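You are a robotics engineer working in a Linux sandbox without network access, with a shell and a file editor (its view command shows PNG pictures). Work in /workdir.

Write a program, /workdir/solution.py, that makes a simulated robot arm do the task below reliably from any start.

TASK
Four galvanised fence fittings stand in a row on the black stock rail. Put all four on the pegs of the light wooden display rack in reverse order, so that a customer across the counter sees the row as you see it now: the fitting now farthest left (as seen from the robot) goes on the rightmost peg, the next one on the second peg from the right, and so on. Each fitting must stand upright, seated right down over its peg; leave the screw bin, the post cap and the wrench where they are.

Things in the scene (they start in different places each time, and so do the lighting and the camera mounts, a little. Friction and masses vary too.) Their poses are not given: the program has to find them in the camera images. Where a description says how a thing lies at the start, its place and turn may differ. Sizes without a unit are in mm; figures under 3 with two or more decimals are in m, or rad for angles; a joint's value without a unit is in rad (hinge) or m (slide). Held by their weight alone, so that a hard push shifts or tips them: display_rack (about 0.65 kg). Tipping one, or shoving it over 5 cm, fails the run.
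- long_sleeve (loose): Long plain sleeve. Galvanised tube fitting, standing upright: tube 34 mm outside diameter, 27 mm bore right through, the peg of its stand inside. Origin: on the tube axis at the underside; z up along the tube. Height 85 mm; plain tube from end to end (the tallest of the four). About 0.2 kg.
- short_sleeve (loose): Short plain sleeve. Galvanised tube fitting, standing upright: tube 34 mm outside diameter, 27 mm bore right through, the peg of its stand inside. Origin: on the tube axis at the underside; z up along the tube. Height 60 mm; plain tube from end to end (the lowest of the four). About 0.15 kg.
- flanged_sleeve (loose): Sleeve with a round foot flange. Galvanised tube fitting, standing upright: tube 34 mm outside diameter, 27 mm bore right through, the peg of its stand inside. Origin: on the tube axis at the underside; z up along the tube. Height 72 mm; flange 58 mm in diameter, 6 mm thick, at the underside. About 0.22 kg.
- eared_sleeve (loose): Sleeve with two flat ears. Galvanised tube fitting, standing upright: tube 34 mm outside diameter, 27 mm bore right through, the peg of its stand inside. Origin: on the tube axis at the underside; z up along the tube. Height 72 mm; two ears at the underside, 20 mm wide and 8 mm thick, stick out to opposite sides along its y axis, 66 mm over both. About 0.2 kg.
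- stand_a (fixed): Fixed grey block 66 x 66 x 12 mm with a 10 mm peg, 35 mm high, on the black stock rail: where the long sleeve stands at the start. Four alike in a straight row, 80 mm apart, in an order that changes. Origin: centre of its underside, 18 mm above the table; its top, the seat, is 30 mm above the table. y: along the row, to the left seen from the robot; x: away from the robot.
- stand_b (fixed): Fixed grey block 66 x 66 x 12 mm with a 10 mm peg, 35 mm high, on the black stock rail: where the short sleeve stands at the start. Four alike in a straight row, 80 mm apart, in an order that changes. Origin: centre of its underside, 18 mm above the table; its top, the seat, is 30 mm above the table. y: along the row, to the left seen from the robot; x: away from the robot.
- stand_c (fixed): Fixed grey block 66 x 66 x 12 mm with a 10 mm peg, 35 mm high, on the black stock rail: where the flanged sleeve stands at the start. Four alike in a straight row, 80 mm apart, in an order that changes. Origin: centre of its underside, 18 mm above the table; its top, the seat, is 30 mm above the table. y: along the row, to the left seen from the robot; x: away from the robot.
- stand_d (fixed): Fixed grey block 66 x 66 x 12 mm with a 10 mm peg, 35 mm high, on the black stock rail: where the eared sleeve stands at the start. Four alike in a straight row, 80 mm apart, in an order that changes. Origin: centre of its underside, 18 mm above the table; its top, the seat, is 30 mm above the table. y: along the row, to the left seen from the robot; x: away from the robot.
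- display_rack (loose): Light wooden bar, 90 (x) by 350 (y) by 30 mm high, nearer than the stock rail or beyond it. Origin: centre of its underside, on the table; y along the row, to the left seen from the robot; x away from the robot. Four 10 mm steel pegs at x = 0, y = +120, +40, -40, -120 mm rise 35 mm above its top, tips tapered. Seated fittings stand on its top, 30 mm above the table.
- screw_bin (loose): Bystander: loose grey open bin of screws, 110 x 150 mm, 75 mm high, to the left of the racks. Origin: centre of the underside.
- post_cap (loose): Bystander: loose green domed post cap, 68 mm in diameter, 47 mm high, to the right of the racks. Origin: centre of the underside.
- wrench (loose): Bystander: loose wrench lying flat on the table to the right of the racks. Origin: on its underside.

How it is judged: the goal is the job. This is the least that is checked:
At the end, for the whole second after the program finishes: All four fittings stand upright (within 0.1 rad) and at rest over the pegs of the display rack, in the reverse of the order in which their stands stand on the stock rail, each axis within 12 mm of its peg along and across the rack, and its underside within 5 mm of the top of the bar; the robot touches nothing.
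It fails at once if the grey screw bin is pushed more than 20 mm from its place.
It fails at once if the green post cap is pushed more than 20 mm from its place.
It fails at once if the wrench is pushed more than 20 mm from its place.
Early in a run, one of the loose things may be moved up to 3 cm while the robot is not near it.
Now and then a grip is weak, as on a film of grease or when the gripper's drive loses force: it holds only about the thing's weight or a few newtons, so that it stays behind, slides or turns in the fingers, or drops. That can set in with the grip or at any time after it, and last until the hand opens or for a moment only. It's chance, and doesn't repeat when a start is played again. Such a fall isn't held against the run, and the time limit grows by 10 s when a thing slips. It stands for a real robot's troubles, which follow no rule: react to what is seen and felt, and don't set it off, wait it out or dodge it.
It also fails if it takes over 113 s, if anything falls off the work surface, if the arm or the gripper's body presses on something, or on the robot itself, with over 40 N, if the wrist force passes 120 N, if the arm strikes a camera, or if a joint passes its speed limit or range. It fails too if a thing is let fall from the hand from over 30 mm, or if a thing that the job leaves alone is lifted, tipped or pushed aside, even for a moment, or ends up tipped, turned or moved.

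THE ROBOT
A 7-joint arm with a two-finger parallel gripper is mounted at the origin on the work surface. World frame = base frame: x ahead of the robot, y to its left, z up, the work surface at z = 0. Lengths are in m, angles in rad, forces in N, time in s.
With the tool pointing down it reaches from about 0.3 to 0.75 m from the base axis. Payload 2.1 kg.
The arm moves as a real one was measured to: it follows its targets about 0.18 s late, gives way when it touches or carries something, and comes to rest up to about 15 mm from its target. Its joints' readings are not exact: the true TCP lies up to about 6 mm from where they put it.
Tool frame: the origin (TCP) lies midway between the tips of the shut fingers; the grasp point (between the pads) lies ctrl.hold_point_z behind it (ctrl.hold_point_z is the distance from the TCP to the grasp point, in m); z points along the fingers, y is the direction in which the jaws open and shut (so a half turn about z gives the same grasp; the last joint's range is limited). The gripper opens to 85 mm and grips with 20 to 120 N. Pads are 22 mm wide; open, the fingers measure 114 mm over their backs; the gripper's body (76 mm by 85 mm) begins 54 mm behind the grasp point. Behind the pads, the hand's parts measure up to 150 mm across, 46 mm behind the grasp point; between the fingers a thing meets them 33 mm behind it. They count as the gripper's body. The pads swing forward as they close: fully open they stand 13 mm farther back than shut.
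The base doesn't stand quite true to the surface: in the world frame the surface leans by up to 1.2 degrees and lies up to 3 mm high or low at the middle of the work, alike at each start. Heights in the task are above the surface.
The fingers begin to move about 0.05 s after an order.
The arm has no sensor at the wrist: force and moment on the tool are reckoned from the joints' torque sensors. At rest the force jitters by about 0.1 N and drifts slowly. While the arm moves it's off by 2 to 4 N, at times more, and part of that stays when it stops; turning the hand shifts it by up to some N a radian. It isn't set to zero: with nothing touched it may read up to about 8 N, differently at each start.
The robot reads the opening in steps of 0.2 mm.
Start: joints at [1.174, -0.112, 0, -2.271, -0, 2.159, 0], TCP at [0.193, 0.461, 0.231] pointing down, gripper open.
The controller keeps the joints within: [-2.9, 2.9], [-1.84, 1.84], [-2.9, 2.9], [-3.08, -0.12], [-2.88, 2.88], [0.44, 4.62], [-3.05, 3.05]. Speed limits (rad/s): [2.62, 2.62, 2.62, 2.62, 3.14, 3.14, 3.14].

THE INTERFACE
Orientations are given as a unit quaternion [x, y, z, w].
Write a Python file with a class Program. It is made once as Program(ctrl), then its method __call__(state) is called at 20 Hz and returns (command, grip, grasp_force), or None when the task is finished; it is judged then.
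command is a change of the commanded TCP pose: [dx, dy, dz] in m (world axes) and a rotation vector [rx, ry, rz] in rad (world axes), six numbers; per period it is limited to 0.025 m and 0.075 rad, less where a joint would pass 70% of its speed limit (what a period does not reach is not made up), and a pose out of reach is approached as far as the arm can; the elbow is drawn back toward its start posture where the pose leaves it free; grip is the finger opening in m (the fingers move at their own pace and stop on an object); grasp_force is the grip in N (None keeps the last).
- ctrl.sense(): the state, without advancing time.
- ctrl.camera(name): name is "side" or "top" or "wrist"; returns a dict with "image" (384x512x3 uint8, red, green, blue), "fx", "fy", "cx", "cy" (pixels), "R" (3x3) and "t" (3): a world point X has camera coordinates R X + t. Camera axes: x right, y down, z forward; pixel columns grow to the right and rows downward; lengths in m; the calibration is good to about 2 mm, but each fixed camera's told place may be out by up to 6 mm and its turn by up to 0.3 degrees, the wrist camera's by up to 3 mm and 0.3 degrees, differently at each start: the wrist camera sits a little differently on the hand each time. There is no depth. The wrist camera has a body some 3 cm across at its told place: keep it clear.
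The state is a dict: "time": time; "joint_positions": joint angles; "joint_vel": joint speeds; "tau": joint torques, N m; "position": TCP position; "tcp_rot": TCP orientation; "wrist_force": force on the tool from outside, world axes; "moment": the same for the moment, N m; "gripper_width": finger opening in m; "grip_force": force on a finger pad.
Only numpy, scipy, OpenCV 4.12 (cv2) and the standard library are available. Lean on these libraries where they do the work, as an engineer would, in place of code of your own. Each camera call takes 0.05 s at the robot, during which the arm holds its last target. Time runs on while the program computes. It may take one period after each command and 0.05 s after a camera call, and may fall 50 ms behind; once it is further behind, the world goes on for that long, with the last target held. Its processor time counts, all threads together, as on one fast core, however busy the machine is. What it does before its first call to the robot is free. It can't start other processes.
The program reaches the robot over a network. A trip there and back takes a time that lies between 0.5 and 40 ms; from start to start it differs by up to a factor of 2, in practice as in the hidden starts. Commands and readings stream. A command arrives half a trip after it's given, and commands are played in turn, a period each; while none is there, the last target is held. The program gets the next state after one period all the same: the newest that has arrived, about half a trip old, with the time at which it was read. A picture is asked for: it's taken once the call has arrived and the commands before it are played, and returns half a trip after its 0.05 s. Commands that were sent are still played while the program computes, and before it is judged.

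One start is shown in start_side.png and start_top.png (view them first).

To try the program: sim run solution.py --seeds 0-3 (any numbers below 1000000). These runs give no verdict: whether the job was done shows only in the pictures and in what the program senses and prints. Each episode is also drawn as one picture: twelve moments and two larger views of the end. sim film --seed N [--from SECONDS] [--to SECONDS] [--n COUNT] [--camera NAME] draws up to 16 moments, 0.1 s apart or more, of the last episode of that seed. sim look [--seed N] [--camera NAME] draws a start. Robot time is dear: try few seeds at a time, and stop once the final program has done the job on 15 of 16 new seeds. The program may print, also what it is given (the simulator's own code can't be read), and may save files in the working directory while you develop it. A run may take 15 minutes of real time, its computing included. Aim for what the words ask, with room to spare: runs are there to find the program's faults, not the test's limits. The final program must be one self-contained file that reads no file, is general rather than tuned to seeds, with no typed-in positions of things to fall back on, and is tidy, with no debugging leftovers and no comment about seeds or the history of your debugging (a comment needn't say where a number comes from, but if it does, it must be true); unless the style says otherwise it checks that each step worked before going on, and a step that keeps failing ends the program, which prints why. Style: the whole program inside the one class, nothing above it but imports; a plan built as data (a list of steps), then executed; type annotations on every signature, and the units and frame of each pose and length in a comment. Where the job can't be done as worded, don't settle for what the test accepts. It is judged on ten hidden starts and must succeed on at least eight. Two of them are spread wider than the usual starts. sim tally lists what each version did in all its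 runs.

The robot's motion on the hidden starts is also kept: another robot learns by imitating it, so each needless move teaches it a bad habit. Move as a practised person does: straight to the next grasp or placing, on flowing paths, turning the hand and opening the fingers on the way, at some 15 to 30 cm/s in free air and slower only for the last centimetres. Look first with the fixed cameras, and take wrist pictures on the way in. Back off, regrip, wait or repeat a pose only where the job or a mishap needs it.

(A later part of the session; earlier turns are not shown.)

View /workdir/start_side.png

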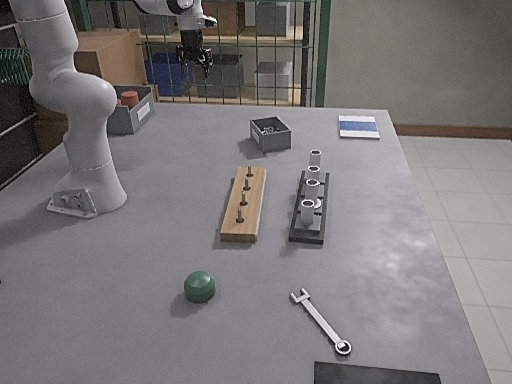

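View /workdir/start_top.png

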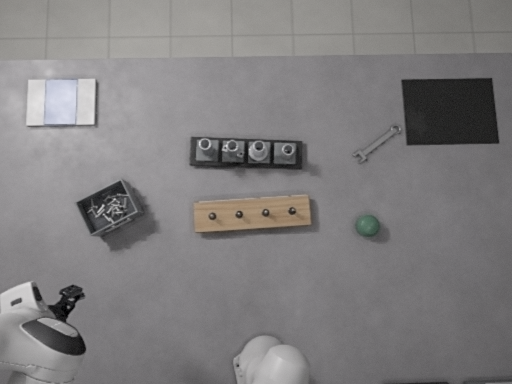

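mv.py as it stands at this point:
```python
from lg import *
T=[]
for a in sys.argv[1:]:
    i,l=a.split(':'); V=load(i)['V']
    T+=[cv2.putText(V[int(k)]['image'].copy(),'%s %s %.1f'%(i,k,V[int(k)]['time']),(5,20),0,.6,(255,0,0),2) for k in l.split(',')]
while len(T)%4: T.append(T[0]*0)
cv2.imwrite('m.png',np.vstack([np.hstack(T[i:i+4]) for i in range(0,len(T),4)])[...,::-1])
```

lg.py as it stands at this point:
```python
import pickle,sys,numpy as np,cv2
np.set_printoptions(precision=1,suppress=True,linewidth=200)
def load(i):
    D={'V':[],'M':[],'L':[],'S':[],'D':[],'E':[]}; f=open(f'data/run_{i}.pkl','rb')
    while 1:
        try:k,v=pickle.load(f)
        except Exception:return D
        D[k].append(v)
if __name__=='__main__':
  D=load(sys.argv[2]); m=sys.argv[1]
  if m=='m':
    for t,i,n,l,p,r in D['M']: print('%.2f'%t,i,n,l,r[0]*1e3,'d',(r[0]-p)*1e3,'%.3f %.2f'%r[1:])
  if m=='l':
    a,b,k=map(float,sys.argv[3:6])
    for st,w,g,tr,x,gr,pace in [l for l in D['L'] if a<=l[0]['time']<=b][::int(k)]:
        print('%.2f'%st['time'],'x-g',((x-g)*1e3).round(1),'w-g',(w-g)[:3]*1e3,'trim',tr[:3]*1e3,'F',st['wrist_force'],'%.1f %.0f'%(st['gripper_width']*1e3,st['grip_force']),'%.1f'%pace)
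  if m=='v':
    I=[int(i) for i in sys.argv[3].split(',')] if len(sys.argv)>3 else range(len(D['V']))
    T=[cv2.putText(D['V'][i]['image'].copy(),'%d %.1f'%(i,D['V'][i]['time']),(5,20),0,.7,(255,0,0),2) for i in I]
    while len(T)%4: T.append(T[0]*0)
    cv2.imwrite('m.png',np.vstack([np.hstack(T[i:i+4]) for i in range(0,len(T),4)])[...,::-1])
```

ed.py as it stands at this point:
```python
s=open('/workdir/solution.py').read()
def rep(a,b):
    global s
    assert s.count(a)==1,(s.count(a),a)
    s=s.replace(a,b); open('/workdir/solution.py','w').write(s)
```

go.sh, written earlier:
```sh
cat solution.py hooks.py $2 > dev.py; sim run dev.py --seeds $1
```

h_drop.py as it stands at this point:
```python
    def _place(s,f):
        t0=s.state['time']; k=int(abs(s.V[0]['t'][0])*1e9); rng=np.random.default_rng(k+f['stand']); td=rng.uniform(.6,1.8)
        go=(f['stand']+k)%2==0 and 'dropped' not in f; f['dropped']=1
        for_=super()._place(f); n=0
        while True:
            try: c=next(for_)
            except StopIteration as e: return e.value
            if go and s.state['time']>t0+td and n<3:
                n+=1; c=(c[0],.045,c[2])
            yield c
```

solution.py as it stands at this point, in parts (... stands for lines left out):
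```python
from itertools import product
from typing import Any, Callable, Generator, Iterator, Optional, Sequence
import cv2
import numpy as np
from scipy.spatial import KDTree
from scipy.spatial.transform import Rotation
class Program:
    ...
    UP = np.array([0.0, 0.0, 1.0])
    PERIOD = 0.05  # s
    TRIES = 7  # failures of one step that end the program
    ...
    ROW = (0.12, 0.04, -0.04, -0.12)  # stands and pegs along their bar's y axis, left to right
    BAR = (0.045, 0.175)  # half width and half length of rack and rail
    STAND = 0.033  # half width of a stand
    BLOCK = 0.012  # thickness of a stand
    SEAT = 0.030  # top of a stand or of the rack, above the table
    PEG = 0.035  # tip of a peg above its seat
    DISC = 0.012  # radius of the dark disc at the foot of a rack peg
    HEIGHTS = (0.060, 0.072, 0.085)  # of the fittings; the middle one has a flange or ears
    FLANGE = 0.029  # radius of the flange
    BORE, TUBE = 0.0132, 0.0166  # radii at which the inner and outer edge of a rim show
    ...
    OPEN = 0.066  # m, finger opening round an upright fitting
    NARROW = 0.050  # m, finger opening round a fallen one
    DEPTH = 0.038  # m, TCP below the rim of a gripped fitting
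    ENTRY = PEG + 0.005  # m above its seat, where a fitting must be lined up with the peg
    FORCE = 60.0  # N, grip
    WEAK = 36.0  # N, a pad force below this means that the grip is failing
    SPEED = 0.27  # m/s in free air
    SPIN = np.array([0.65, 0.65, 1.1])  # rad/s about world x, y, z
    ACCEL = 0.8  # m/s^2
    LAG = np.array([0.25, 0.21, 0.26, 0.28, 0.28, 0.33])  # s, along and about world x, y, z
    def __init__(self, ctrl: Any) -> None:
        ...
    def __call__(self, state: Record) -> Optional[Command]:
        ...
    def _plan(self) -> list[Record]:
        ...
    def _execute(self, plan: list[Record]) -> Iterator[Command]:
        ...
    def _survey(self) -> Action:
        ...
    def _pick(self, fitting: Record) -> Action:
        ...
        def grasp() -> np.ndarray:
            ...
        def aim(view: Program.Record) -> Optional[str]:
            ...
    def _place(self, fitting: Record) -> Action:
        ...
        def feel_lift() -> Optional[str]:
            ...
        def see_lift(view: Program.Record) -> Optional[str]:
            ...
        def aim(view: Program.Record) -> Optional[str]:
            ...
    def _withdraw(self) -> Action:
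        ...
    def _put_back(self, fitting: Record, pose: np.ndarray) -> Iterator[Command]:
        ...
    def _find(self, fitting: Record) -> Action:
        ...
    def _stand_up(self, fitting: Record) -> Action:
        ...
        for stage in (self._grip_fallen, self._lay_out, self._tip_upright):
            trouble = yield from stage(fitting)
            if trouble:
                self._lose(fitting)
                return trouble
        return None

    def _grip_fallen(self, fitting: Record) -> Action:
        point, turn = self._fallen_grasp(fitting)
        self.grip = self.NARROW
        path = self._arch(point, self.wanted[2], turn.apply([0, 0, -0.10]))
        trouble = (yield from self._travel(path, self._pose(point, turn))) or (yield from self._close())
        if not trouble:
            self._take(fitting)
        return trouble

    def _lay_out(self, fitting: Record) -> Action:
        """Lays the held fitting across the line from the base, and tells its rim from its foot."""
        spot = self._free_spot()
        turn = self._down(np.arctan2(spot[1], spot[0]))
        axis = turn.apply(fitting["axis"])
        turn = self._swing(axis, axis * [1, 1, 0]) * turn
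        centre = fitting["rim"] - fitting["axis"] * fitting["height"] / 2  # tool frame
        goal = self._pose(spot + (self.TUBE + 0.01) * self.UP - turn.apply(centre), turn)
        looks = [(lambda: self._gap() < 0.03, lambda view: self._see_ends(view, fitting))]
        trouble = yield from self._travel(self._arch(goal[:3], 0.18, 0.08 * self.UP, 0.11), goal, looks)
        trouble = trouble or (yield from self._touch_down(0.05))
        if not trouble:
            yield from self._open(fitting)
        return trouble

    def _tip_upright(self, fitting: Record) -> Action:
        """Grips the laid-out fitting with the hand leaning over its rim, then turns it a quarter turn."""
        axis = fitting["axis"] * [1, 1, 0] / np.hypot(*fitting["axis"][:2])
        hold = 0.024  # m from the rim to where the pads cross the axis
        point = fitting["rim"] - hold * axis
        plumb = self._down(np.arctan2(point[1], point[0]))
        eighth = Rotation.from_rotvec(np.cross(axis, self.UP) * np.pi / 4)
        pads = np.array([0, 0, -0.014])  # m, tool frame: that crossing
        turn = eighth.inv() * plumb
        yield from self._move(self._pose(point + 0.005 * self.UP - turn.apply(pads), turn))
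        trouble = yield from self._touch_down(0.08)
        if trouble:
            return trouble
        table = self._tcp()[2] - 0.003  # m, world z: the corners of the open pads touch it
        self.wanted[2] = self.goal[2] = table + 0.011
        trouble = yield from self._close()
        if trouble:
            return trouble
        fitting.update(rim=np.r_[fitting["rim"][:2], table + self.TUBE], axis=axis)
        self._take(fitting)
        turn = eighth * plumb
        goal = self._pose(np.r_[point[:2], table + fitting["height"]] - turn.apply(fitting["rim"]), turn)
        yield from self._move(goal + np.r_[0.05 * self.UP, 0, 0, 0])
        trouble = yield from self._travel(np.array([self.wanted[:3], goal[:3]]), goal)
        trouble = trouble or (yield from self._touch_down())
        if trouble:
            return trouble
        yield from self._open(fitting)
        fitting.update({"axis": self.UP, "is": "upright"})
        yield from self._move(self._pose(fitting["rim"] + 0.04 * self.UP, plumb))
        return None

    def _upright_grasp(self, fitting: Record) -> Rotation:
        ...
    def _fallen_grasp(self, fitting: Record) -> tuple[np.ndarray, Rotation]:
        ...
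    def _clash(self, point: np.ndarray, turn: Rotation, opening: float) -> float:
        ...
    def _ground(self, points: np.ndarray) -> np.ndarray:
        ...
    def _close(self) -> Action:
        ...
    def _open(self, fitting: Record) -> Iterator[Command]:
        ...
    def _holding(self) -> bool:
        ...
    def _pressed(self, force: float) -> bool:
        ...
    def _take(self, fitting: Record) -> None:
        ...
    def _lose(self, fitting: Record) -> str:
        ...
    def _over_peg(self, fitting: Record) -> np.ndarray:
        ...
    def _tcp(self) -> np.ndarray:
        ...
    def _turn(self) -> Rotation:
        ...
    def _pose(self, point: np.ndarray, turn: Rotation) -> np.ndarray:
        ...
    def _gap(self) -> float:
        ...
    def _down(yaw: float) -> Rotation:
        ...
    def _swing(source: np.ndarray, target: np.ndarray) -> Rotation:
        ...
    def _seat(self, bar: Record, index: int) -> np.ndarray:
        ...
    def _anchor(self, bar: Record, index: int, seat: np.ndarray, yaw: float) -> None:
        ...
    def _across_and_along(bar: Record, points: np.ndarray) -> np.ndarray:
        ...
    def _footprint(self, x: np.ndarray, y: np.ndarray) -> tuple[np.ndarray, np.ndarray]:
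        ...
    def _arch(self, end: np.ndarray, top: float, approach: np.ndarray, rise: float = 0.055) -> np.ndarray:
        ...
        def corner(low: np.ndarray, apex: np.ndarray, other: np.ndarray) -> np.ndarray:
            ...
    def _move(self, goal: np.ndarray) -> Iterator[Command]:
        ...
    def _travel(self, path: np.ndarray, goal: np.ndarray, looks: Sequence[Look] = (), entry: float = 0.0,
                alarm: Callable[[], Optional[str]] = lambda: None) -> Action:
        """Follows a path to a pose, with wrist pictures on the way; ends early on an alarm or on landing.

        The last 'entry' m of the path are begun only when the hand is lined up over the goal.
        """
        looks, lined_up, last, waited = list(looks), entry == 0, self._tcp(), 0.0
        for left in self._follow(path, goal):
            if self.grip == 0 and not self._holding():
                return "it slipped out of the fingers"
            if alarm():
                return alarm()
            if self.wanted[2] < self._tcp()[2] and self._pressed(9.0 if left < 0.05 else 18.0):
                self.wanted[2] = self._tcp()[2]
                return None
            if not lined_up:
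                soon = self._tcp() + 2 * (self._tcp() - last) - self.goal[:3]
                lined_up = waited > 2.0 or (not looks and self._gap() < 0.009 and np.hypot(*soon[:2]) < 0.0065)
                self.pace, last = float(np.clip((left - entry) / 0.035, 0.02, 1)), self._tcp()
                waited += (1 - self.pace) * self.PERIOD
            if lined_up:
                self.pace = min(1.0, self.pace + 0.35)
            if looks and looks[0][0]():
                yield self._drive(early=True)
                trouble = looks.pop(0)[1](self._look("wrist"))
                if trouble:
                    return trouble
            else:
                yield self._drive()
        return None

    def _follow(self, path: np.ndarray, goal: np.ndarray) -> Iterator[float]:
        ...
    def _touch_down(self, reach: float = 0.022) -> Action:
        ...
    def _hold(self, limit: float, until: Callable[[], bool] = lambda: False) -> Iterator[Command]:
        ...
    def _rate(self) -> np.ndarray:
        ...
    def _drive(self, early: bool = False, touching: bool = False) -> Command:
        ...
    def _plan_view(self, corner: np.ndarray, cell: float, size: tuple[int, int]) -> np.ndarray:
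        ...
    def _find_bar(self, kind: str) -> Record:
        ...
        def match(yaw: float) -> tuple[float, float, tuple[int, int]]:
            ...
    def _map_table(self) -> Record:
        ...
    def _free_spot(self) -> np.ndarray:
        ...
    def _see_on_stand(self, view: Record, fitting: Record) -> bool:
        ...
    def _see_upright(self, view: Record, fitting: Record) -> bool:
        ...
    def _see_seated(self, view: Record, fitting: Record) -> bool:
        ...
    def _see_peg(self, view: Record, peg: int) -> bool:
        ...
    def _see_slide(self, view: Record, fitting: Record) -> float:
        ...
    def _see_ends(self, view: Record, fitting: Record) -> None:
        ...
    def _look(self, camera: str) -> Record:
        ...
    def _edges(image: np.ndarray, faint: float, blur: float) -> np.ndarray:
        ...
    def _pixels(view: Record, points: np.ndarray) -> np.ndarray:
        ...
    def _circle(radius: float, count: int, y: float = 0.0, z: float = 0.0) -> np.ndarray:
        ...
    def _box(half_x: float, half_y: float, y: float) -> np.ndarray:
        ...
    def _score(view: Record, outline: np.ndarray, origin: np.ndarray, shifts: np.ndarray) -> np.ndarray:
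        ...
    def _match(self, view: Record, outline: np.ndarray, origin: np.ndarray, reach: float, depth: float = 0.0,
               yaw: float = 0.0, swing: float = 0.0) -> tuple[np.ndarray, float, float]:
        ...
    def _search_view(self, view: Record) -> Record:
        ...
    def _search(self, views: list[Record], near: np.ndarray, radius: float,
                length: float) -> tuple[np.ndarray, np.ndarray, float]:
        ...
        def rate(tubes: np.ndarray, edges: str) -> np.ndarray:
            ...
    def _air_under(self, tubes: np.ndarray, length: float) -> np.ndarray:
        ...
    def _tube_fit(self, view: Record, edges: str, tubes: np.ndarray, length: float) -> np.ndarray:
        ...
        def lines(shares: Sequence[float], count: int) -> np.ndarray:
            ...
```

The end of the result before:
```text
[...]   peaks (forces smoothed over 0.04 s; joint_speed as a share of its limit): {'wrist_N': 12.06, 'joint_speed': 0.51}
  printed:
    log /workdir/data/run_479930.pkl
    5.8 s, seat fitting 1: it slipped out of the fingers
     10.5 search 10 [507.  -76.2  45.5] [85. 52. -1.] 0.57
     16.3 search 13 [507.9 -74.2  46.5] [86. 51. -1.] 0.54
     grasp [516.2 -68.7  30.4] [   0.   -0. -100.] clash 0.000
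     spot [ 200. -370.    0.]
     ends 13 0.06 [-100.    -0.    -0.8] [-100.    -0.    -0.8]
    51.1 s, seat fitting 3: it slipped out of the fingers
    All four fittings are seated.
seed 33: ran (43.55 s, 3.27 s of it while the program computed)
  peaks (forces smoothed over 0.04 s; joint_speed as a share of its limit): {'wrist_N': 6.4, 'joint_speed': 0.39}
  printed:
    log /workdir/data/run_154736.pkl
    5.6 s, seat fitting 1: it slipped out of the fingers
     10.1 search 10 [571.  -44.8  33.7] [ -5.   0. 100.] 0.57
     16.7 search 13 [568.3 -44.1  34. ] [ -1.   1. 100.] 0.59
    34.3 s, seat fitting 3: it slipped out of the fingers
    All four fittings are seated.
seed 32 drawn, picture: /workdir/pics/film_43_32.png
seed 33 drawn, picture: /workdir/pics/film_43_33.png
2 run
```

```bash
cd /workdir; python3 mv.py 390620:32,33,40,41,45,46,50,52; python3 lg.py l 390620 60 65.5 3; python3 lg.py l 178165 5.4 7.2 2; python3 lg.py m 572446 | awk '$1>12.5' | grep -E "seated|peg (64|96)"; python3 lg.py l 572446 18.6 19.5 2
```

View /workdir/m.png

```text
60.02 x-g [ 11.4   2.1 159.6  55.  -62.5 155. ] w-g [  2.4  -0.1 155.6] trim [-5.4 -0.  -0.5] F [ 2.  -1.7 -1.9] 31.3 61 1.0
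60.17 x-g [  4.7   0.6 166.1  43.1 -54.5 121.2] w-g [  0.5  -0.  122.8] trim [-4.8 -1.1 -1.8] F [ 2.5 -1.5 -1.6] 31.3 61 1.0
60.33 x-g [ -1.9   0.5 150.5  31.1 -33.9  76.6] w-g [ 0.  -0.  89.1] trim [-3.1 -1.6 -2.1] F [ 1.3 -0.2 -1.5] 31.3 61 1.0
60.48 x-g [ -3.2   1.3 117.   14.4 -14.6  34.8] w-g [ 0.   0.  63.4] trim [-1.1 -2.1 -2.1] F [ 0.8 -1.1 -2.8] 31.3 61 1.0
60.62 x-g [-0.9  3.  81.7 10.9 -2.5 14.4] w-g [ 0.   0.  43.8] trim [-0.2 -3.2 -2. ] F [ 1.2 -0.6 -3. ] 31.3 60 1.0
60.77 x-g [ 0.4  3.3 54.5 11.5  0.7  8.1] w-g [ 0.   0.  28.9] trim [-0.2 -4.5 -1.7] F [ 1.4 -1.2 -4.4] 31.3 60 1.0
60.92 x-g [ 0.4  3.5 35.7  9.6  0.6  6.7] w-g [ 0.   0.  17.4] trim [-0.4 -5.9 -1.1] F [ 1.4 -0.9 -4.2] 31.3 60 1.0
61.08 x-g [-0.2  3.7 23.1  6.7 -0.6  5.1] w-g [0.  0.  8.7] trim [-0.4 -7.5 -0.5] F [ 1.2  0.1 -3.7] 31.3 60 1.0
61.23 x-g [-1.7  3.5 14.   5.4 -1.6  1.9] w-g [0.  0.  2.1] trim [ 0.1 -9.   0.1] F [ 2.  -1.4 -3.7] 31.3 60 1.0
61.38 x-g [-2.7  1.9  7.4  4.7 -2.2 -0.7] w-g [ 0.   0.  -1.4] trim [  1.2 -10.1   0.4] F [ 1.3 -0.8 -2.8] 31.3 60 1.0
61.52 x-g [-2.4  0.1  2.3  4.4 -2.  -1.9] w-g [ 0.   0.  -5.6] trim [  2.3 -10.3   0.4] F [ 2.3  0.4 -2.2] 31.3 60 1.0
61.67 x-g [-0.8 -0.5 -1.5  3.6 -1.6 -1.5] w-g [ 0.   0.  -9.8] trim [  2.9 -10.2   0.4] F [ 0.6 -0.4 -3.9] 31.3 60 1.0
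61.83 x-g [ 0.4 -0.1 -5.4  2.8 -1.3 -0.8] w-g [  0.   0. -14.] trim [  2.8 -10.    0.4] F [ 0.  -0.7 -2.7] 31.3 60 1.0
61.98 x-g [ 1.3 -1.9 -6.  -2.1 -5.1 -0.4] w-g [ 0.   0.  -6.4] trim [ 2.4 -9.5  0.4] F [ 0.4  0.  -1.1] 33.7 0 1.0
62.12 x-g [  -3.4   -3.4  -12.4  472.  -463.6  -64.5] w-g [-3.2 -0.7 -8.8] trim [ 1.9 -8.6 -0.7] F [ 0.9 -0.5 -1. ] 55.6 0 1.0
62.27 x-g [  -3.1   -3.4  -12.3  469.2 -462.3  -63.5] w-g [-2.8 -0.6 -7.8] trim [ 1.5 -7.5 -0.9] F [-0.4 -0.5 -0.3] 66.0 0 1.0
62.42 x-g [  -3.5   -1.7  -11.5  433.9 -424.5  -51.9] w-g [-2.6 -0.5 -7.1] trim [ 1.5 -6.7 -0.3] F [ 0.5 -0.7 -1.6] 66.0 0 1.0
62.58 x-g [  -2.     2.6   -9.   375.2 -361.6  -39.3] w-g [-2.3 -0.5 -6.4] trim [ 1.4 -7.5  0.4] F [ 1.3 -0.8 -1.5] 66.0 0 1.0
62.73 x-g [  -0.6    4.4   -4.9  308.8 -296.   -33.6] w-g [-2.1 -0.4 -5.8] trim [ 0.7 -9.4 -0.1] F [ 0.9 -0.3 -0.8] 66.0 0 1.0
62.88 x-g [  -1.3    3.    -2.6  241.4 -229.8  -30. ] w-g [-1.8 -0.4 -5.1] trim [  0.  -11.1  -1.5] F [ 2.1 -0.  -1.6] 66.0 0 1.0
63.02 x-g [  -3.     1.2   -3.2  175.8 -162.   -25.5] w-g [-1.5 -0.3 -4.2] trim [  0.2 -12.   -2.8] F [ 2.2 -1.  -0.4] 66.0 0 1.0
63.17 x-g [ -3.7   0.6  -5.  110.7 -92.8 -18.9] w-g [0. 0. 0.] trim [  0.9 -12.4  -3.2] F [-0.4 -0.7 -1.4] 66.0 0 1.0
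63.33 x-g [ -1.5   0.9  -5.8  52.3 -33.  -11.3] w-g [0. 0. 0.] trim [  1.4 -12.8  -3.2] F [ 0.6 -1.4 -0.9] 66.0 0 1.0
63.48 x-g [  3.1   0.1  -5.9  27.1 -14.2  -6.7] w-g [0. 0. 0.] trim [  0.4 -13.1  -3.2] F [ 0.6 -1.1 -0.2] 66.0 0 1.0
63.62 x-g [  2.2  -2.4  -5.1  21.5 -11.6  -9.7] w-g [ 0.   0.  -4.2] trim [ -0.9 -12.4  -3.2] F [ 0.1 -0.9 -1.3] 66.0 0 1.0
63.77 x-g [ -0.6  -4.7  -4.8  17.1  -8.4 -11.4] w-g [ 0.   0.  -8.4] trim [ -1.  -10.7  -3.2] F [-0.4 -1.2 -0.6] 66.0 0 1.0
63.92 x-g [-1.4 -3.5 -7.1 12.3 -4.2 -9.3] w-g [  0.    0.  -12.6] trim [-0.4 -8.9 -3.2] F [-0.2 -1.9  0.4] 66.0 0 1.0
64.08 x-g [ -1.   -0.3 -10.9   7.2   0.4  -5.8] w-g [  0.    0.  -16.8] trim [ 0.1 -8.4 -3.2] F [ 0.7 -1.2 -1.1] 66.0 0 1.0
64.22 x-g [ -1.1   1.5 -13.9   2.4   4.4  -4. ] w-g [  0.   0. -21.] trim [ 0.5 -8.8 -3.2] F [ 0.7 -1.9 -0.4] 66.0 0 1.0
64.38 x-g [ -1.1   0.9 -17.3   1.4   4.4  -3.9] w-g [  0.    0.  -25.2] trim [ 1.  -9.3 -3.2] F [ 1.5 -1.8  0.2] 66.0 0 1.0
64.53 x-g [-0.9  0.2 -7.9 -1.4  3.8 -6. ] w-g [0. 0. 0.] trim [ 1.4 -9.4 -3.2] F [0.1 1.7 5.7] 66.0 3 1.0
64.67 x-g [-0.8 -0.6 -7.4 -4.7  3.5 -6.9] w-g [0. 0. 0.] trim [ 1.7 -9.3 -3.2] F [ 0.3 -1.7 -0.5] 66.0 0 1.0
64.83 x-g [-0.3 -1.8 -6.8 -6.7  2.3 -7.8] w-g [0. 0. 0.] trim [ 1.9 -8.7 -3.2] F [ 0.5 -1.4 -0.8] 66.0 0 1.0
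64.97 x-g [ 0.1 -1.8 -6.5 -8.2  2.  -6.5] w-g [0. 0. 0.] trim [ 1.9 -7.9 -3.2] F [ 0.6 -2.2 -0.6] 66.0 0 1.0
65.12 x-g [ 0.4 -1.9 -6.3 -9.6  1.8 -5.5] w-g [0. 0. 0.] trim [ 1.8 -7.1 -3.2] F [ 0.6 -1.9 -0.9] 66.0 0 1.0
65.28 x-g [  0.7  -2.   -6.1 -10.6   1.1  -4.8] w-g [0. 0. 0.] trim [ 1.5 -6.3 -3.2] F [ 0.3 -1.3  1. ] 63.5 2 1.0
65.42 x-g [  2.   -2.9  -5.  -12.2  -3.1  -5.3] w-g [0. 0. 0.] trim [ 0.9 -5.2 -3.2] F [ 1.1 -1.4 -1.7] 54.4 57 1.0
5.40 x-g [-86.   88.8 109.6 -22.6   1.1 -48.7] w-g [-29.6  37.6 106.7] trim [ 0.5 -0.3  0.1] F [ 1.4  2.2 -1.5] 31.9 60 1.0
5.58 x-g [-49.5  76.2 104.5 -22.4   5.1 -60. ] w-g [-6.7 27.7 92.8] trim [ 0.7 -0.4  0. ] F [ 2.2  0.6 -1.2] 31.9 60 1.0
5.68 x-g [-37.8  59.6 101.1 -22.    7.5 -55.5] w-g [-1.2 10.1 82. ] trim [ 0.8 -0.4  0. ] F [ 1.2  2.2 -0.1] 31.9 60 1.0
5.78 x-g [-28.1  43.5  96.4 -20.   11.9 -44.5] w-g [ 0.6  2.6 67.3] trim [ 0.9 -0.5  0. ] F [-0.1  2.8 -1.7] 31.9 60 0.8
5.88 x-g [-19.2  24.1  88.3 -19.3  14.1 -35.3] w-g [ 0.3  0.9 57.2] trim [ 1.1 -0.6  0. ] F [ 2.   1.5 -0.9] 31.9 60 0.5
6.07 x-g [-10.1   2.4  60.7 -11.2  19.8 -27.3] w-g [ 1.7  1.4 49.6] trim [3.4 0.2 0.5] F [ 0.5  0.6 -1.8] 31.9 60 0.3
6.17 x-g [ -9.3  -0.1  48.8  -4.1  24.7 -24.3] w-g [ 0.8  0.6 46.6] trim [6.1 1.1 1.4] F [ 0.1  0.5 -2.8] 31.9 60 0.2
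6.27 x-g [ -6.3   2.1  43.4   1.3  22.1 -18.4] w-g [ 0.3  0.2 42.6] trim [8.5 1.3 2.9] F [-0.8  0.5 -1.8] 31.9 60 0.9
6.37 x-g [ -2.1   5.6  42.6   4.5  14.8 -13.2] w-g [ 0.1  0.1 33.1] trim [9.7 0.3 4.2] F [-1.   1.7 -2.1] 31.9 60 1.0
6.47 x-g [  1.1   7.7  43.2   6.2   7.3 -10.4] w-g [ 0.   0.  24.4] trim [ 9.8 -1.5  4.6] F [ 0.5  1.8 -2. ] 31.9 60 1.0
6.57 x-g [ 2.4  7.2 40.9  7.7  1.8 -9.8] w-g [ 0.   0.  17.2] trim [ 9.3 -3.5  4.5] F [ 0.7  2.1 -1.1] 31.9 60 1.0
6.67 x-g [  2.5   4.6  34.3   9.4  -1.4 -10.3] w-g [ 0.   0.  11.2] trim [ 8.7 -5.   4.2] F [ 0.7  2.2 -1.4] 31.9 60 1.0
6.77 x-g [  2.1   1.5  25.   11.3  -3.  -10.9] w-g [0.  0.  6.2] trim [ 8.1 -5.6  4. ] F [ 0.5  1.7 -1.6] 31.9 60 1.0
6.87 x-g [  1.9  -0.8  15.8  11.6  -3.4 -10.6] w-g [0. 0. 2.] trim [ 7.6 -5.5  4.1] F [ 1.   1.1 -1.1] 31.9 60 1.0
6.97 x-g [ 2.2 -1.6  8.5  9.8 -3.1 -8.6] w-g [ 0.  0. -0.] trim [ 7.  -5.1  4.4] F [ 0.9  0.8 -2. ] 31.9 60 1.0
7.07 x-g [ 3.  -1.1  3.7  7.5 -3.3 -4.6] w-g [ 0.   0.  -2.8] trim [ 6.2 -4.7  4.4] F [-0.   2.3 -1.1] 31.9 60 1.0
7.17 x-g [ 4.  -0.1  1.4  5.4 -3.9 -0.3] w-g [ 0.   0.  -5.6] trim [ 5.2 -4.6  4.4] F [ 0.2  3.1 -1.1] 31.9 60 1.0
13.65 14 _see_seated 60 [ 452.7 -133.5   87.3] d [ 1.2 -1.2 -1. ] 0.000 0.72
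17.80 19 _see_peg 64 [449.7 -52.4  23.9] d [-1.   1.3 -2.2] 0.006 0.62
19.49 21 _see_seated 60 [453.5 -48.2 111.9] d [1.5 3.3 3. ] 0.000 0.74
24.67 27 _see_seated 60 [454.3 -53.  118.9] d [ 2.9 -0.6  7. ] 0.000 0.68
25.99 28 _see_seated 60 [452.8  29.3  99.6] d [1.9 1.7 0.7] 0.000 0.73
18.64 x-g [-2.2 -2.6 52.4  0.3 -5.2 13.1] w-g [-0.1 -0.  33.4] trim [1.9 2.7 3.3] F [-2.4 -0.  -3.8] 31.8 65 1.0
18.74 x-g [-1.  -1.7 48.9  0.3 -6.6 10.6] w-g [-0.  -0.  24.7] trim [2.2 3.2 3.1] F [-1.   0.6 -3.5] 31.8 65 1.0
18.84 x-g [ 0.3 -0.5 43.3  0.7 -7.7  9. ] w-g [-0.  -0.  17.4] trim [2.1 3.4 2.8] F [-0.5  0.3 -3.1] 31.8 65 1.0
18.94 x-g [ 1.   0.4 35.1  2.  -7.1  7.5] w-g [-0.  -0.  11.4] trim [1.8 3.3 2.5] F [-0.2  0.5 -2.6] 31.8 65 1.0
19.04 x-g [ 0.8  1.1 25.9  3.9 -4.9  6. ] w-g [-0.  -0.   6.3] trim [1.6 3.1 2.3] F [-1.4  0.3 -3.1] 31.8 65 1.0
19.14 x-g [ 0.5  1.4 17.5  5.6 -2.8  4.6] w-g [-0.  -0.   2.1] trim [1.4 2.7 2.2] F [-0.2  0.2 -3.2] 31.8 65 1.0
19.24 x-g [ 0.4  1.5 10.9  6.7 -2.   3.3] w-g [-0. -0.  0.] trim [1.3 2.3 2.3] F [-0.1 -0.9 -3.4] 31.8 65 1.0
19.34 x-g [ 0.8  1.6  6.3  7.  -2.8  2.2] w-g [-0.  -0.   6.3] trim [1.1 1.8 2.3] F [-8.2 -0.1 19.2] 31.8 68 1.0
19.44 x-g [ 1.8  1.5  6.5  5.7 -6.6  1.3] w-g [-0.  -0.   6.3] trim [0.6 1.4 2.3] F [-1.5  0.2 -1.9] 35.3 0 1.0
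```

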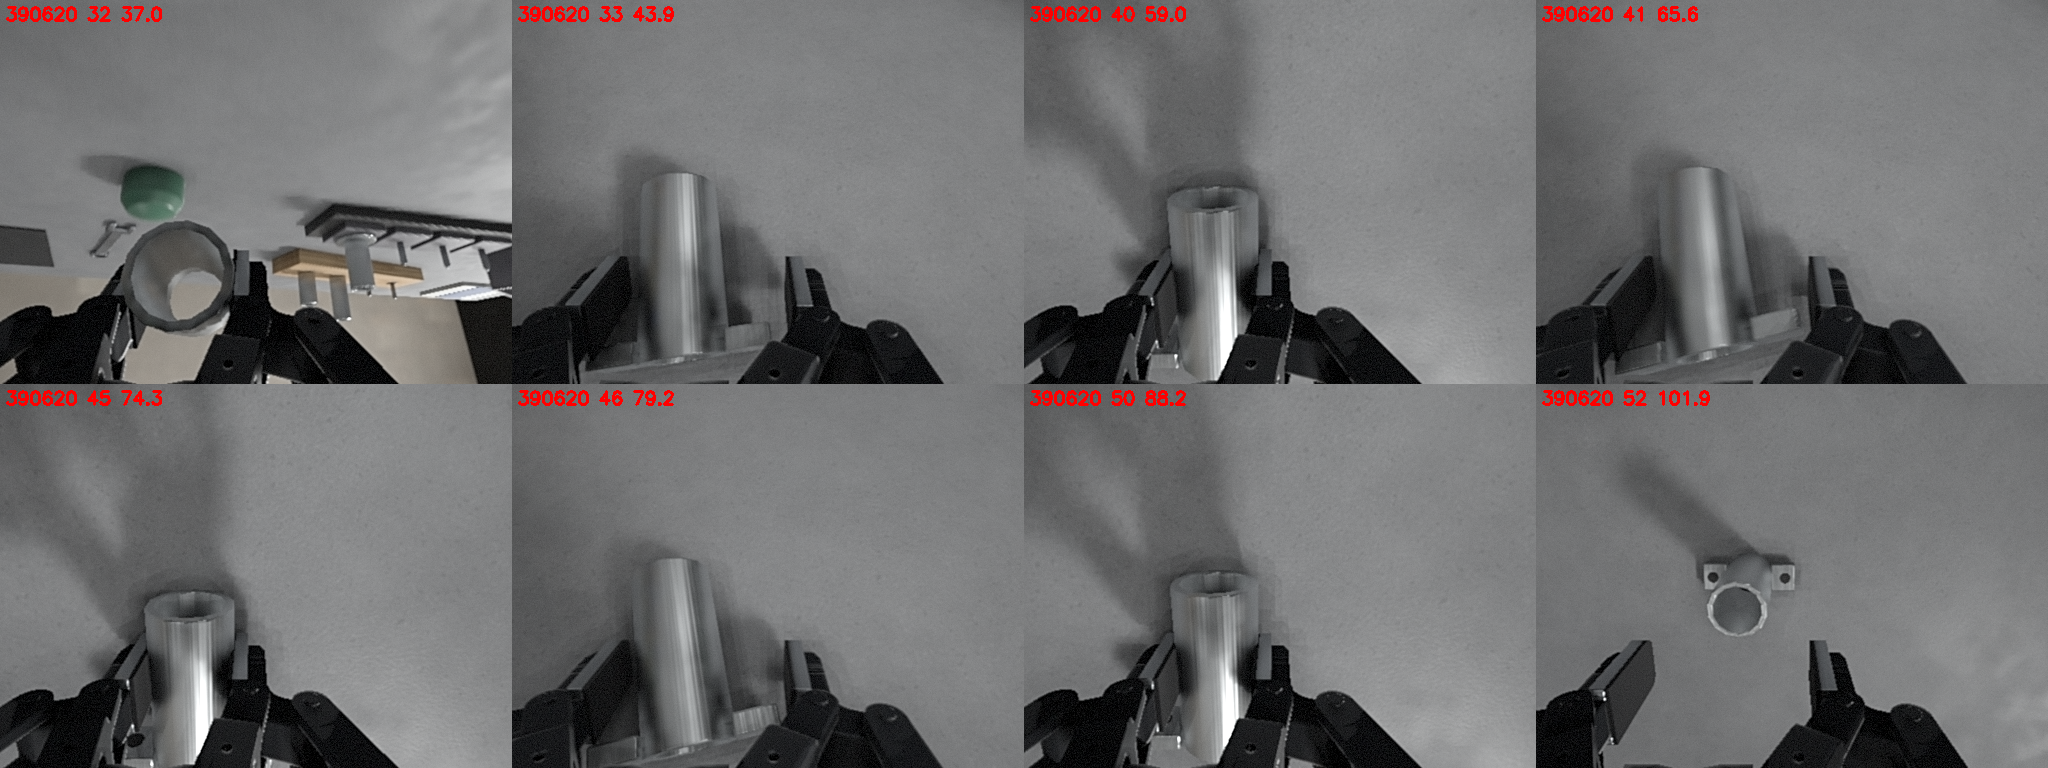

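```bash
cd /workdir; python3 - <<'E'
from ed import rep
import ed
a=ed.s.index("    def _lay_out("); b=ed.s.index("    def _tip_upright(")
rep(ed.s[a:b],'''    def _lay_out(self, fitting: Record) -> Action:
        """Tells the held fitting's rim from its foot, and lays it across the line from the base."""
        spot = self._free_spot()
        steep = self._turn().apply(fitting["axis"])[2] > 0.55  # then it rests on its foot
        plumb = self._down(np.arctan2(spot[1], spot[0]))
        above = self._pose(spot + 0.17 * self.UP, plumb)
        trouble = yield from self._travel(self._arch(above[:3], above[2], np.zeros(3), 0.11), above)
        if trouble:
            return trouble
        if not steep:
            yield from self._hold(0.2)
            self._see_ends(self._look("wrist"), fitting)
        axis = plumb.apply(fitting["axis"])
        turn = self._swing(axis, axis * [1, 1, 0]) * plumb
        centre = fitting["rim"] - fitting["axis"] * fitting["height"] / 2  # m, tool frame
        goal = self._pose(spot + (self.TUBE + 0.01) * self.UP - turn.apply(centre), turn)
        trouble = yield from self._travel(np.array([self.wanted[:3], goal[:3]]), goal)
        trouble = trouble or (yield from self._touch_down(0.05))
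        if not trouble:
            yield from self._open(fitting)
        return trouble

''')
rep('''    def _grip_fallen(self, fitting: Record) -> Action:
''','''    def _grip_fallen(self, fitting: Record) -> Action:
        """Grips a fallen fitting crosswise, where it lies."""
''')
rep("soon = self._tcp() + 2 * (self._tcp() - last) - self.goal[:3]","soon = self._tcp() + 3 * (self._tcp() - last) - self.goal[:3]  # m, three periods from now")
rep("self._gap() < 0.009 and np.hypot(*soon[:2]) < 0.0065)","self._gap() < 0.008 and np.hypot(*soon[:2]) < 0.0052)")
E
sh go.sh 26 h_misc.py; sed -i "s/go=(f\['stand'\]+k)%2==0 and/go=f['height']==.072 and/" h_drop.py; sh go.sh 34-35 h_drop.py; sed -n 1,340p solution.py
```

```text
seed 26: ran (33.41 s)
  peaks (forces smoothed over 0.04 s; joint_speed as a share of its limit): {'wrist_N': 16.78, 'joint_speed': 0.4}
  printed:
    log /workdir/data/run_390620.pkl
     inject lift slide 3.4583
     slide 3.5583 0.0034999999999999996
    4.4 s, seat fitting 1: the grip is weak
     inject carry slide 13.1167
     slide 13.5667 0.0025000000000000005
     inject drop over peg 18.6417
     inject drop over peg 18.6917
     inject drop over peg 18.7417
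    19.3 s, seat fitting 3: the grip is weak
    30.8 s, seat fitting 4: it is not seen standing over its peg
    All four fittings are seated.
seed 26 drawn, picture: /workdir/pics/film_44_26.png
1 run
seed 34: ran (100.99 s, 9.49 s of it while the program computed)
  peaks (forces smoothed over 0.04 s; joint_speed as a share of its limit): {'wrist_N': 7.92, 'joint_speed': 0.58}
  printed:
    log /workdir/data/run_671197.pkl
    17.2 s, seat fitting 3: it slipped out of the fingers
     21.9 search 24 [544.  -37.6  33.5] [ -0.   0. 100.] 0.6
     28.4 search 27 [541.9 -34.8  34. ] [ -1.  -1. 100.] 0.62
    39.3 s, seat fitting 4: it slipped out of the fingers
     43.9 search 44 [571.7  44.   24.8] [-38.  91.  16.] 0.59
     50.1 search 47 [570.4  47.4  22.2] [-44.  88.  15.] 0.55
     grasp [569.8  56.   12.9] [ 34.8  17.5 -92.1] clash 0.010
     spot [330. 325.   0.]
     ends 47 0.072 [ 99.    0.  -13.9] [-99.   -0.   13.9]
    63.5 s, stand fitting 4 up: it slipped out of the fingers
     69.1 search 52 [344.1 331.6  17.6] [-67.  72.  18.] 0.55
     75.6 search 55 [344.4 332.5  16.6] [-67.  73.   8.] 0.51
     grasp [343.6 331.8   0.6] [   0.    0. -100.] clash 0.000
     spot [335. 330.   0.]
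     ends 55 0.072 [99.7 -0.  -8.1] [-99.7   0.    8.1]
    All four fittings are seated.
seed 35: stopped at 113.01 s: out of time (113.01 s, 12.28 s of it while the program computed)
  peaks (forces smoothed over 0.04 s; joint_speed as a share of its limit): {'wrist_N': 22.29, 'joint_speed': 0.52}
  printed:
    log /workdir/data/run_570669.pkl
    4.7 s, seat fitting 1: it slipped out of the fingers
     9.3 search 9 [625.7 264.6  17.7] [ 44.  89. -14.] 0.32
     15.2 search 12 [634.  264.8  16.5] [ 48.  87. -10.] 0.43
     grasp [634.3 264.7   0.5] [   0.   -0. -100.] clash 0.000
     spot [ 200. -370.    0.]
     ends 12 0.072 [-99.5  -0.   -9.8] [99.5  0.   9.8]
    37.2 s, seat fitting 1: the grip is weak
     42.3 search 20 [ 200.1 -368.5   32.5] [  0.  -9. 100.] 0.62
     48.5 search 23 [ 199.  -368.5   31.6] [  5.   6. 100.] 0.57
    55.6 s, seat fitting 1: its peg is not in sight
    74.4 s, seat fitting 4: it slipped out of the fingers
     78.7 search 55 [559.9  50.1  13.7] [ -2. 100.  -6.] 0.43
     85.1 search 58 [556.9  54.1  17.8] [ 2. 98. 19.] 0.54
     grasp [558.8  58.2   8.4] [-19.3 -33.9 -92.1] clash 0.041
    88.4 s, stand fitting 4 up: the hand is held up on its way in
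     93.1 search 62 [558.1  51.2  13.9] [  -0. -100.   -9.] 0.53
     grasp [554.7  59.1   4.1] [-38.9   0.1 -92.1] clash 0.045
    96.5 s, stand fitting 4 up: the hand is held up on its way in
     101.3 search 66 [557.1  54.9  18.5] [ 5. 98. 19.] 0.52
     grasp [554.1  62.9   9.5] [-38.9   1.9 -92.1] clash 0.018
    104.7 s, stand fitting 4 up: the hand is held up on its way in
     109.5 search 70 [557.7  54.9  17.1] [ 2. 98. 20.] 0.48
     grasp [554.5  62.8   8.1] [-38.9   0.8 -92.1] clash 0.024
    112.9 s, stand fitting 4 up: the hand is held up on its way in
seed 34 drawn, picture: /workdir/pics/film_46_34.png
seed 35 drawn, picture: /workdir/pics/film_46_35.png
2 run
from itertools import product
from typing import Any, Callable, Generator, Iterator, Optional, Sequence

import cv2
import numpy as np
from scipy.spatial import KDTree
from scipy.spatial.transform import Rotation


class Program:
    """Moves four fence fittings from the stock rail to the display rack, in reverse order.

    Lengths are in m, angles in rad, times in s and forces in N. Points, directions and turns are
    in the world frame unless a comment names another. A pose is that of the TCP in the world
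    frame: [x, y, z] in m, then a rotation vector in rad, counted from the start orientation.
    """

    Record = dict[str, Any]
    Command = tuple[np.ndarray, float, float]  # change of pose (m, rad), opening (m), grip (N)
    Action = Generator[Command, None, Optional[str]]  # returns what went wrong, or None
    Look = tuple[Callable[[], bool], Callable[[Record], Optional[str]]]  # when, and what for

    UP = np.array([0.0, 0.0, 1.0])
    PERIOD = 0.05  # s
    TRIES = 7  # failures of one step that end the program

    # The things, in m
    ROW = (0.12, 0.04, -0.04, -0.12)  # stands and pegs along their bar's y axis, left to right
    BAR = (0.045, 0.175)  # half width and half length of rack and rail
    STAND = 0.033  # half width of a stand
    BLOCK = 0.012  # thickness of a stand
    SEAT = 0.030  # top of a stand or of the rack, above the table
    PEG = 0.035  # tip of a peg above its seat
    DISC = 0.012  # radius of the dark disc at the foot of a rack peg
    HEIGHTS = (0.060, 0.072, 0.085)  # of the fittings; the middle one has a flange or ears
    FLANGE = 0.029  # radius of the flange
    BORE, TUBE = 0.0132, 0.0166  # radii at which the inner and outer edge of a rim show

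    # The robot
    OPEN = 0.066  # m, finger opening round an upright fitting
    NARROW = 0.050  # m, finger opening round a fallen one
    DEPTH = 0.038  # m, TCP below the rim of a gripped fitting
    ENTRY = PEG + 0.005  # m above its seat, where a fitting must be lined up with the peg
    FORCE = 60.0  # N, grip
    WEAK = 36.0  # N, a pad force below this means that the grip is failing
    SPEED = 0.27  # m/s in free air
    SPIN = np.array([0.65, 0.65, 1.1])  # rad/s about world x, y, z
    ACCEL = 0.8  # m/s^2
    LAG = np.array([0.25, 0.21, 0.26, 0.28, 0.28, 0.33])  # s, along and about world x, y, z

    def __init__(self, ctrl: Any) -> None:
        cv2.setNumThreads(1)
        self.ctrl = ctrl
        self.random = np.random.default_rng(0)
        self.rim_outline = np.concatenate([self._circle(self.BORE, 24), self._circle(self.TUBE, 36)])
        # A bar has a "centre" (m, world, at seat level) and a "yaw" (rad, about world z).
        self.rail: Program.Record = {}
        self.rack: Program.Record = {}
        # A fitting "is" stocked, held, seated, lost, fallen or upright. Once seen, it has a "rim"
        # (centre of its top, m) and an "axis" (foot to rim): tool frame while held, else world.
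        self.fittings = [{"stand": i, "peg": len(self.ROW) - 1 - i, "is": "stocked", "height": self.HEIGHTS[1]}
                         for i in range(len(self.ROW))]
        self.state = ctrl.sense()
        self.home = self._turn()
        wrist = ctrl.camera("wrist")
        self.mount = {"R": wrist["R"] @ self.home.as_matrix(),  # wrist camera in the tool frame, m
                      "eye": self.home.inv().apply(-wrist["R"].T @ wrist["t"] - self._tcp())}
        self.middle = 0.0  # m, tool y at which the wrist camera sees a gripped rim
        self.overview: Program.Record = {}  # the top camera's picture of the start
        self.table: Program.Record = {}  # a map of it
        self.wanted = self._pose(self._tcp(), self.home)  # pose on the path now
        self.goal = self.wanted.copy()  # pose at the end of the path
        self.sent = self.wanted.copy()  # pose that the controller has as its target
        self.expected = np.tile(self.wanted, (4, 1))  # poses: input and stages of a model of the arm's lag
        self.trim = np.zeros(6)  # change of pose that makes up for friction and sag
        self.usual_trim = {False: np.zeros(6), True: np.zeros(6)}  # by whether the hand is shut
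        self.clock = self.state["time"]
        self.loads = [self.state["wrist_force"][2]]  # N, upward force on the tool, last second
        self.pace = 1.0  # share of the path's planned speed
        self.grip = self.OPEN
        self.run = self._execute(self._plan())

    def __call__(self, state: Record) -> Optional[Command]:
        self.state = state
        self.loads = self.loads[-19:] + [state["wrist_force"][2]]
        return next(self.run, None)

    # ---------------------------------------------------------------- the plan

    def _plan(self) -> list[Record]:
        """A step runs if its fitting is as 'when' says; after a failure the plan resumes at 'retry'."""
        plan = [{"name": "survey the table", "do": self._survey, "retry": 0}]
        for number, fitting in enumerate(self.fittings, 1):
            shared = {"fitting": fitting, "retry": len(plan)}
            plan += [
                {"name": f"find fitting {number}", "do": self._find, "when": ["lost"], **shared},
                {"name": f"stand fitting {number} up", "do": self._stand_up, "when": ["fallen"], **shared},
                {"name": f"pick fitting {number}", "do": self._pick, "when": ["stocked", "upright"], **shared},
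                {"name": f"seat fitting {number}", "do": self._place, "when": ["held"], **shared},
            ]
        return plan + [{"name": "withdraw", "do": self._withdraw, "retry": len(plan)}]

    def _execute(self, plan: list[Record]) -> Iterator[Command]:
        failures = [0] * len(plan)
        index = 0
        while index < len(plan):
            step, trouble = plan[index], None
            if "fitting" not in step:
                trouble = yield from step["do"]()
            elif step["fitting"]["is"] in step["when"]:
                trouble = yield from step["do"](step["fitting"])
            if trouble is None:
                index += 1
                continue
            failures[index] += 1
            print(f"{self.state['time']:.1f} s, {step['name']}: {trouble}")
            if failures[index] == self.TRIES:
                print(f"Stopping: '{step['name']}' failed {self.TRIES} times; the last time, {trouble}.")
                return
            index = step["retry"]
        print("All four fittings are seated.")

    # ---------------------------------------------------------------- the steps

    def _survey(self) -> Action:
        """Finds both bars with the top camera."""
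        self.overview = self._look("top")
        self.rack, self.rail = self._find_bar("rack"), self._find_bar("rail")
        self.table = self._map_table()
        yield self._drive()
        if self.rack["score"] < 0.06:
            return "the display rack is not in sight"
        return "the stock rail is not in sight" if self.rail["score"] < 0.12 else None

    def _pick(self, fitting: Record) -> Action:
        """Grips a standing fitting from above, aiming by wrist pictures on the way in."""
        if fitting["is"] == "stocked":
            fitting.update(rim=self._seat(self.rail, fitting["stand"]) + fitting["height"] * self.UP, axis=self.UP)
            turn = self._down(self.rail["yaw"])
        else:
            turn = self._upright_grasp(fitting)
        sightings = []

        def grasp() -> np.ndarray:
            return self._pose(fitting["rim"] - turn.apply([0, self.middle, -self.DEPTH]), turn)

        def aim(view: Program.Record) -> Optional[str]:
            see = self._see_on_stand if fitting["is"] == "stocked" else self._see_upright
            rail = self.rail["centre"].copy()
            sightings.append(see(view, fitting))
            if not any(sightings):
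                fitting["rim"] += self.rail["centre"] - rail
            self.goal = grasp()
            return "it is not where it should stand" if sightings == [False, False] else None

        self.grip = self.OPEN
        path = self._arch(grasp()[:3], self.rail["centre"][2] + 0.135, 0.055 * fitting["axis"])
        looks = [(lambda: self._gap() < 0.075, aim), (lambda: self._gap() < 0.025, aim)]
        trouble = (yield from self._travel(path, grasp(), looks)) or (yield from self._close())
        if trouble:
            fitting["is"] = "lost"
            return trouble
        self._take(fitting)
        rim, _, score = self._match(self._look("wrist") | self.mount, self.rim_outline, fitting["rim"], 0.008)
        if score > 0.2:
            fitting["rim"], self.middle = rim, float(np.clip(rim[1], -0.004, 0.004))
        return None

    def _place(self, fitting: Record) -> Action:
        """Carries the held fitting to its peg, lowers it until it bears, and lets go."""
        start, goal = self._pose(self._tcp(), self._turn()), self._over_peg(fitting)
        from_seat = start[2] < goal[2] + 0.1
        neighbours = [other for other in self.fittings if other["peg"] == fitting["peg"] + 1]
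        sightings = []

        def feel_lift() -> Optional[str]:
            low = from_seat and not sightings and self._tcp()[2] < start[2] + self.PEG
            return "the grip is weak" if low and self.state["grip_force"] < self.WEAK else None

        def see_lift(view: Program.Record) -> Optional[str]:
            return "it slides in the fingers" if self._see_slide(view, fitting) > 0.005 else None

        def aim(view: Program.Record) -> Optional[str]:
            self._see_slide(view, fitting)
            # A flange may hide the peg; a neighbour seen in its place then shows that the rack has stayed.
            sightings.append(self._see_peg(view, fitting["peg"]) or any(self._see_seated(view, n) for n in neighbours))
            self.goal = self._over_peg(fitting)
            return "its peg is not in sight" if sightings == [False, False] else None

        path = self._arch(goal[:3], max(start[2] * from_seat, goal[2]) + 0.11, 0.065 * self.UP)
        looks = [(lambda: self._tcp()[2] > start[2] + 0.006, see_lift)] if from_seat else []
        looks += [(lambda: self._gap() < 0.125, aim), (lambda: self._gap() < 0.035, aim)]
        trouble = yield from self._travel(path, goal, looks, self.ENTRY, feel_lift)
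        if trouble and not sightings and self._holding():
            yield from self._put_back(fitting, start)
            return trouble
        if not trouble:
            yield from self._touch_down()
        if not self._holding():
            return self._lose(fitting)
        proud = self._tcp()[2] - self.goal[2]  # m above the expected seat
        if trouble or (proud > 0.012 and not self._see_seated(self._look("wrist"), fitting)):
            yield from self._move(self.goal + np.r_[0.15 * self.UP, 0, 0, 0])
            return trouble or "it stops short of its seat"
        yield from self._open(fitting)
        if not self._see_seated(self._look("wrist"), fitting):
            return "it is not seen standing over its peg"
        self.rack["centre"] += np.clip(proud, -0.003, 0.003) * self.UP
        fitting["is"] = "seated"
        return None

    def _withdraw(self) -> Action:
        """Lifts the open hand clear of the row."""
        clear = self.rack["centre"][2] + max(self.HEIGHTS)  # m, world z
        yield from self._move(np.r_[self.wanted[:2], clear + 0.03, self.wanted[3:]])
        return None if self._tcp()[2] > clear else "the hand is not clear of the fittings"

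    # ---------------------------------------------------------------- after a slip

    def _put_back(self, fitting: Record, pose: np.ndarray) -> Iterator[Command]:
        """Lets a fitting go at the pose of its grip, centred on its stand's peg if it may have left that."""
        if self.wanted[2] > pose[2] + self.PEG:
            offset = (self._seat(self.rail, fitting["stand"]) - pose[:3] - self._turn().apply(fitting["rim"]))[:2]
            pose[:2] += offset * (np.linalg.norm(offset) < 0.015)
            self.wanted = np.r_[pose[:2], min(self.wanted[2], pose[2] + 0.05), pose[3:]]
            yield from self._travel(np.array([self.wanted[:3], pose[:3]]), pose, entry=self.ENTRY)
        else:
            self.wanted = pose
        down = pose[2] + 0.003  # m, world z
        yield from self._hold(0.5, lambda: self._tcp()[2] < down or self._pressed(4.0) or not self._holding())
        yield from self._open(fitting)

    def _find(self, fitting: Record) -> Action:
        """Looks for a lost fitting: on its stand, on its peg, then all round where it was let go."""
        self.grip = self.OPEN
        self.wanted[2] = max(self.wanted[2], self._tcp()[2])
        yield from self._hold(0.5, lambda: self.state["gripper_width"] > self.OPEN - 0.005)
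        view = self._look("wrist")
        for place, see in (("stocked", self._see_on_stand), ("seated", self._see_seated)):
            if see(view, fitting):
                fitting["is"] = place
                return None
        centre = fitting["rim"]
        rounds = [(0.27, 0.20), (0.18, 0.07)]  # m: world z of the TCP, radius searched
        if np.linalg.norm((centre - fitting.pop("found", np.inf))[:2]) < 0.06:
            del rounds[0]  # it was lost again where it lay
        for height, radius in rounds:
            views = []
            for angle in self.random.uniform(0, 2 * np.pi) + np.arange(3) * 2 * np.pi / 3:
                spot = centre[:2] + [0.02 + 0.07 * np.cos(angle), 0.03 + 0.045 * np.sin(angle)]
                spot *= np.clip(np.linalg.norm(spot), 0.33, 0.72) / np.linalg.norm(spot)
                yield from self._move(self._pose(np.r_[spot, height], self._down(0.0)))
                views.append(self._search_view(self._look("wrist")))
            centre, axis, score = self._search(views, centre, radius, fitting["height"])
        if score < 0.3:
            return "it is not in sight"
        axis = self.UP if abs(axis[2]) > 0.99 else axis * np.copysign(1, axis[2])
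        fitting.update({"rim": centre + axis * fitting["height"] / 2, "axis": axis, "found": centre,
                        "is": "upright" if axis[2] > 0.75 else "fallen"})
        return None

    def _stand_up(self, fitting: Record) -> Action:
        """Lays a fallen fitting on a free spot, regrips it at a slant and turns it onto its foot."""
        for stage in (self._grip_fallen, self._lay_out, self._tip_upright):
            trouble = yield from stage(fitting)
            if trouble:
                self._lose(fitting)
                return trouble
        return None

    def _grip_fallen(self, fitting: Record) -> Action:
        """Grips a fallen fitting crosswise, where it lies."""
        point, turn = self._fallen_grasp(fitting)
        self.grip = self.NARROW
        path = self._arch(point, self.wanted[2], turn.apply([0, 0, -0.10]))
        trouble = (yield from self._travel(path, self._pose(point, turn))) or (yield from self._close())
        if not trouble:
            self._take(fitting)
        return trouble

    def _lay_out(self, fitting: Record) -> Action:
        """Tells the held fitting's rim from its foot, and lays it across the line from the base."""
        spot = self._free_spot()
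        steep = self._turn().apply(fitting["axis"])[2] > 0.55  # then it rests on its foot
        plumb = self._down(np.arctan2(spot[1], spot[0]))
        above = self._pose(spot + 0.17 * self.UP, plumb)
        trouble = yield from self._travel(self._arch(above[:3], above[2], np.zeros(3), 0.11), above)
        if trouble:
            return trouble
        if not steep:
            yield from self._hold(0.2)
            self._see_ends(self._look("wrist"), fitting)
        axis = plumb.apply(fitting["axis"])
        turn = self._swing(axis, axis * [1, 1, 0]) * plumb
        centre = fitting["rim"] - fitting["axis"] * fitting["height"] / 2  # m, tool frame
        goal = self._pose(spot + (self.TUBE + 0.01) * self.UP - turn.apply(centre), turn)
        trouble = yield from self._travel(np.array([self.wanted[:3], goal[:3]]), goal)
        trouble = trouble or (yield from self._touch_down(0.05))
        if not trouble:
            yield from self._open(fitting)
        return trouble

    def _tip_upright(self, fitting: Record) -> Action:
        """Grips the laid-out fitting with the hand leaning over its rim, then turns it a quarter turn."""
        axis = fitting["axis"] * [1, 1, 0] / np.hypot(*fitting["axis"][:2])
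        hold = 0.024  # m from the rim to where the pads cross the axis
        point = fitting["rim"] - hold * axis
        plumb = self._down(np.arctan2(point[1], point[0]))
        eighth = Rotation.from_rotvec(np.cross(axis, self.UP) * np.pi / 4)
        pads = np.array([0, 0, -0.014])  # m, tool frame: that crossing
        turn = eighth.inv() * plumb
        yield from self._move(self._pose(point + 0.005 * self.UP - turn.apply(pads), turn))
        trouble = yield from self._touch_down(0.08)
        if trouble:
            return trouble
        table = self._tcp()[2] - 0.003  # m, world z: the corners of the open pads touch it
        self.wanted[2] = self.goal[2] = table + 0.011
        trouble = yield from self._close()
        if trouble:
            return trouble
        fitting.update(rim=np.r_[fitting["rim"][:2], table + self.TUBE], axis=axis)
        self._take(fitting)
        turn = eighth * plumb
        goal = self._pose(np.r_[point[:2], table + fitting["height"]] - turn.apply(fitting["rim"]), turn)
        yield from self._move(goal + np.r_[0.05 * self.UP, 0, 0, 0])
        trouble = yield from self._travel(np.array([self.wanted[:3], goal[:3]]), goal)
        trouble = trouble or (yield from self._touch_down())
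        if trouble:
            return trouble
        yield from self._open(fitting)
        fitting.update({"axis": self.UP, "is": "upright"})
        yield from self._move(self._pose(fitting["rim"] + 0.04 * self.UP, plumb))
        return None

    def _upright_grasp(self, fitting: Record) -> Rotation:
        """The hand's turn for a fitting that stands off its stand, clear of what is round it."""
        lean = self._swing(self.UP, fitting["axis"])
        yaws = np.arctan2(fitting["rim"][1], fitting["rim"][0]) + np.array([0, -1, 1, -2, 2, -3, -4, -5]) * np.pi / 8
        point = fitting["rim"] - self.DEPTH * fitting["axis"]
        return min((lean * self._down(yaw) for yaw in yaws), key=lambda turn: self._clash(point, turn, self.OPEN))
```

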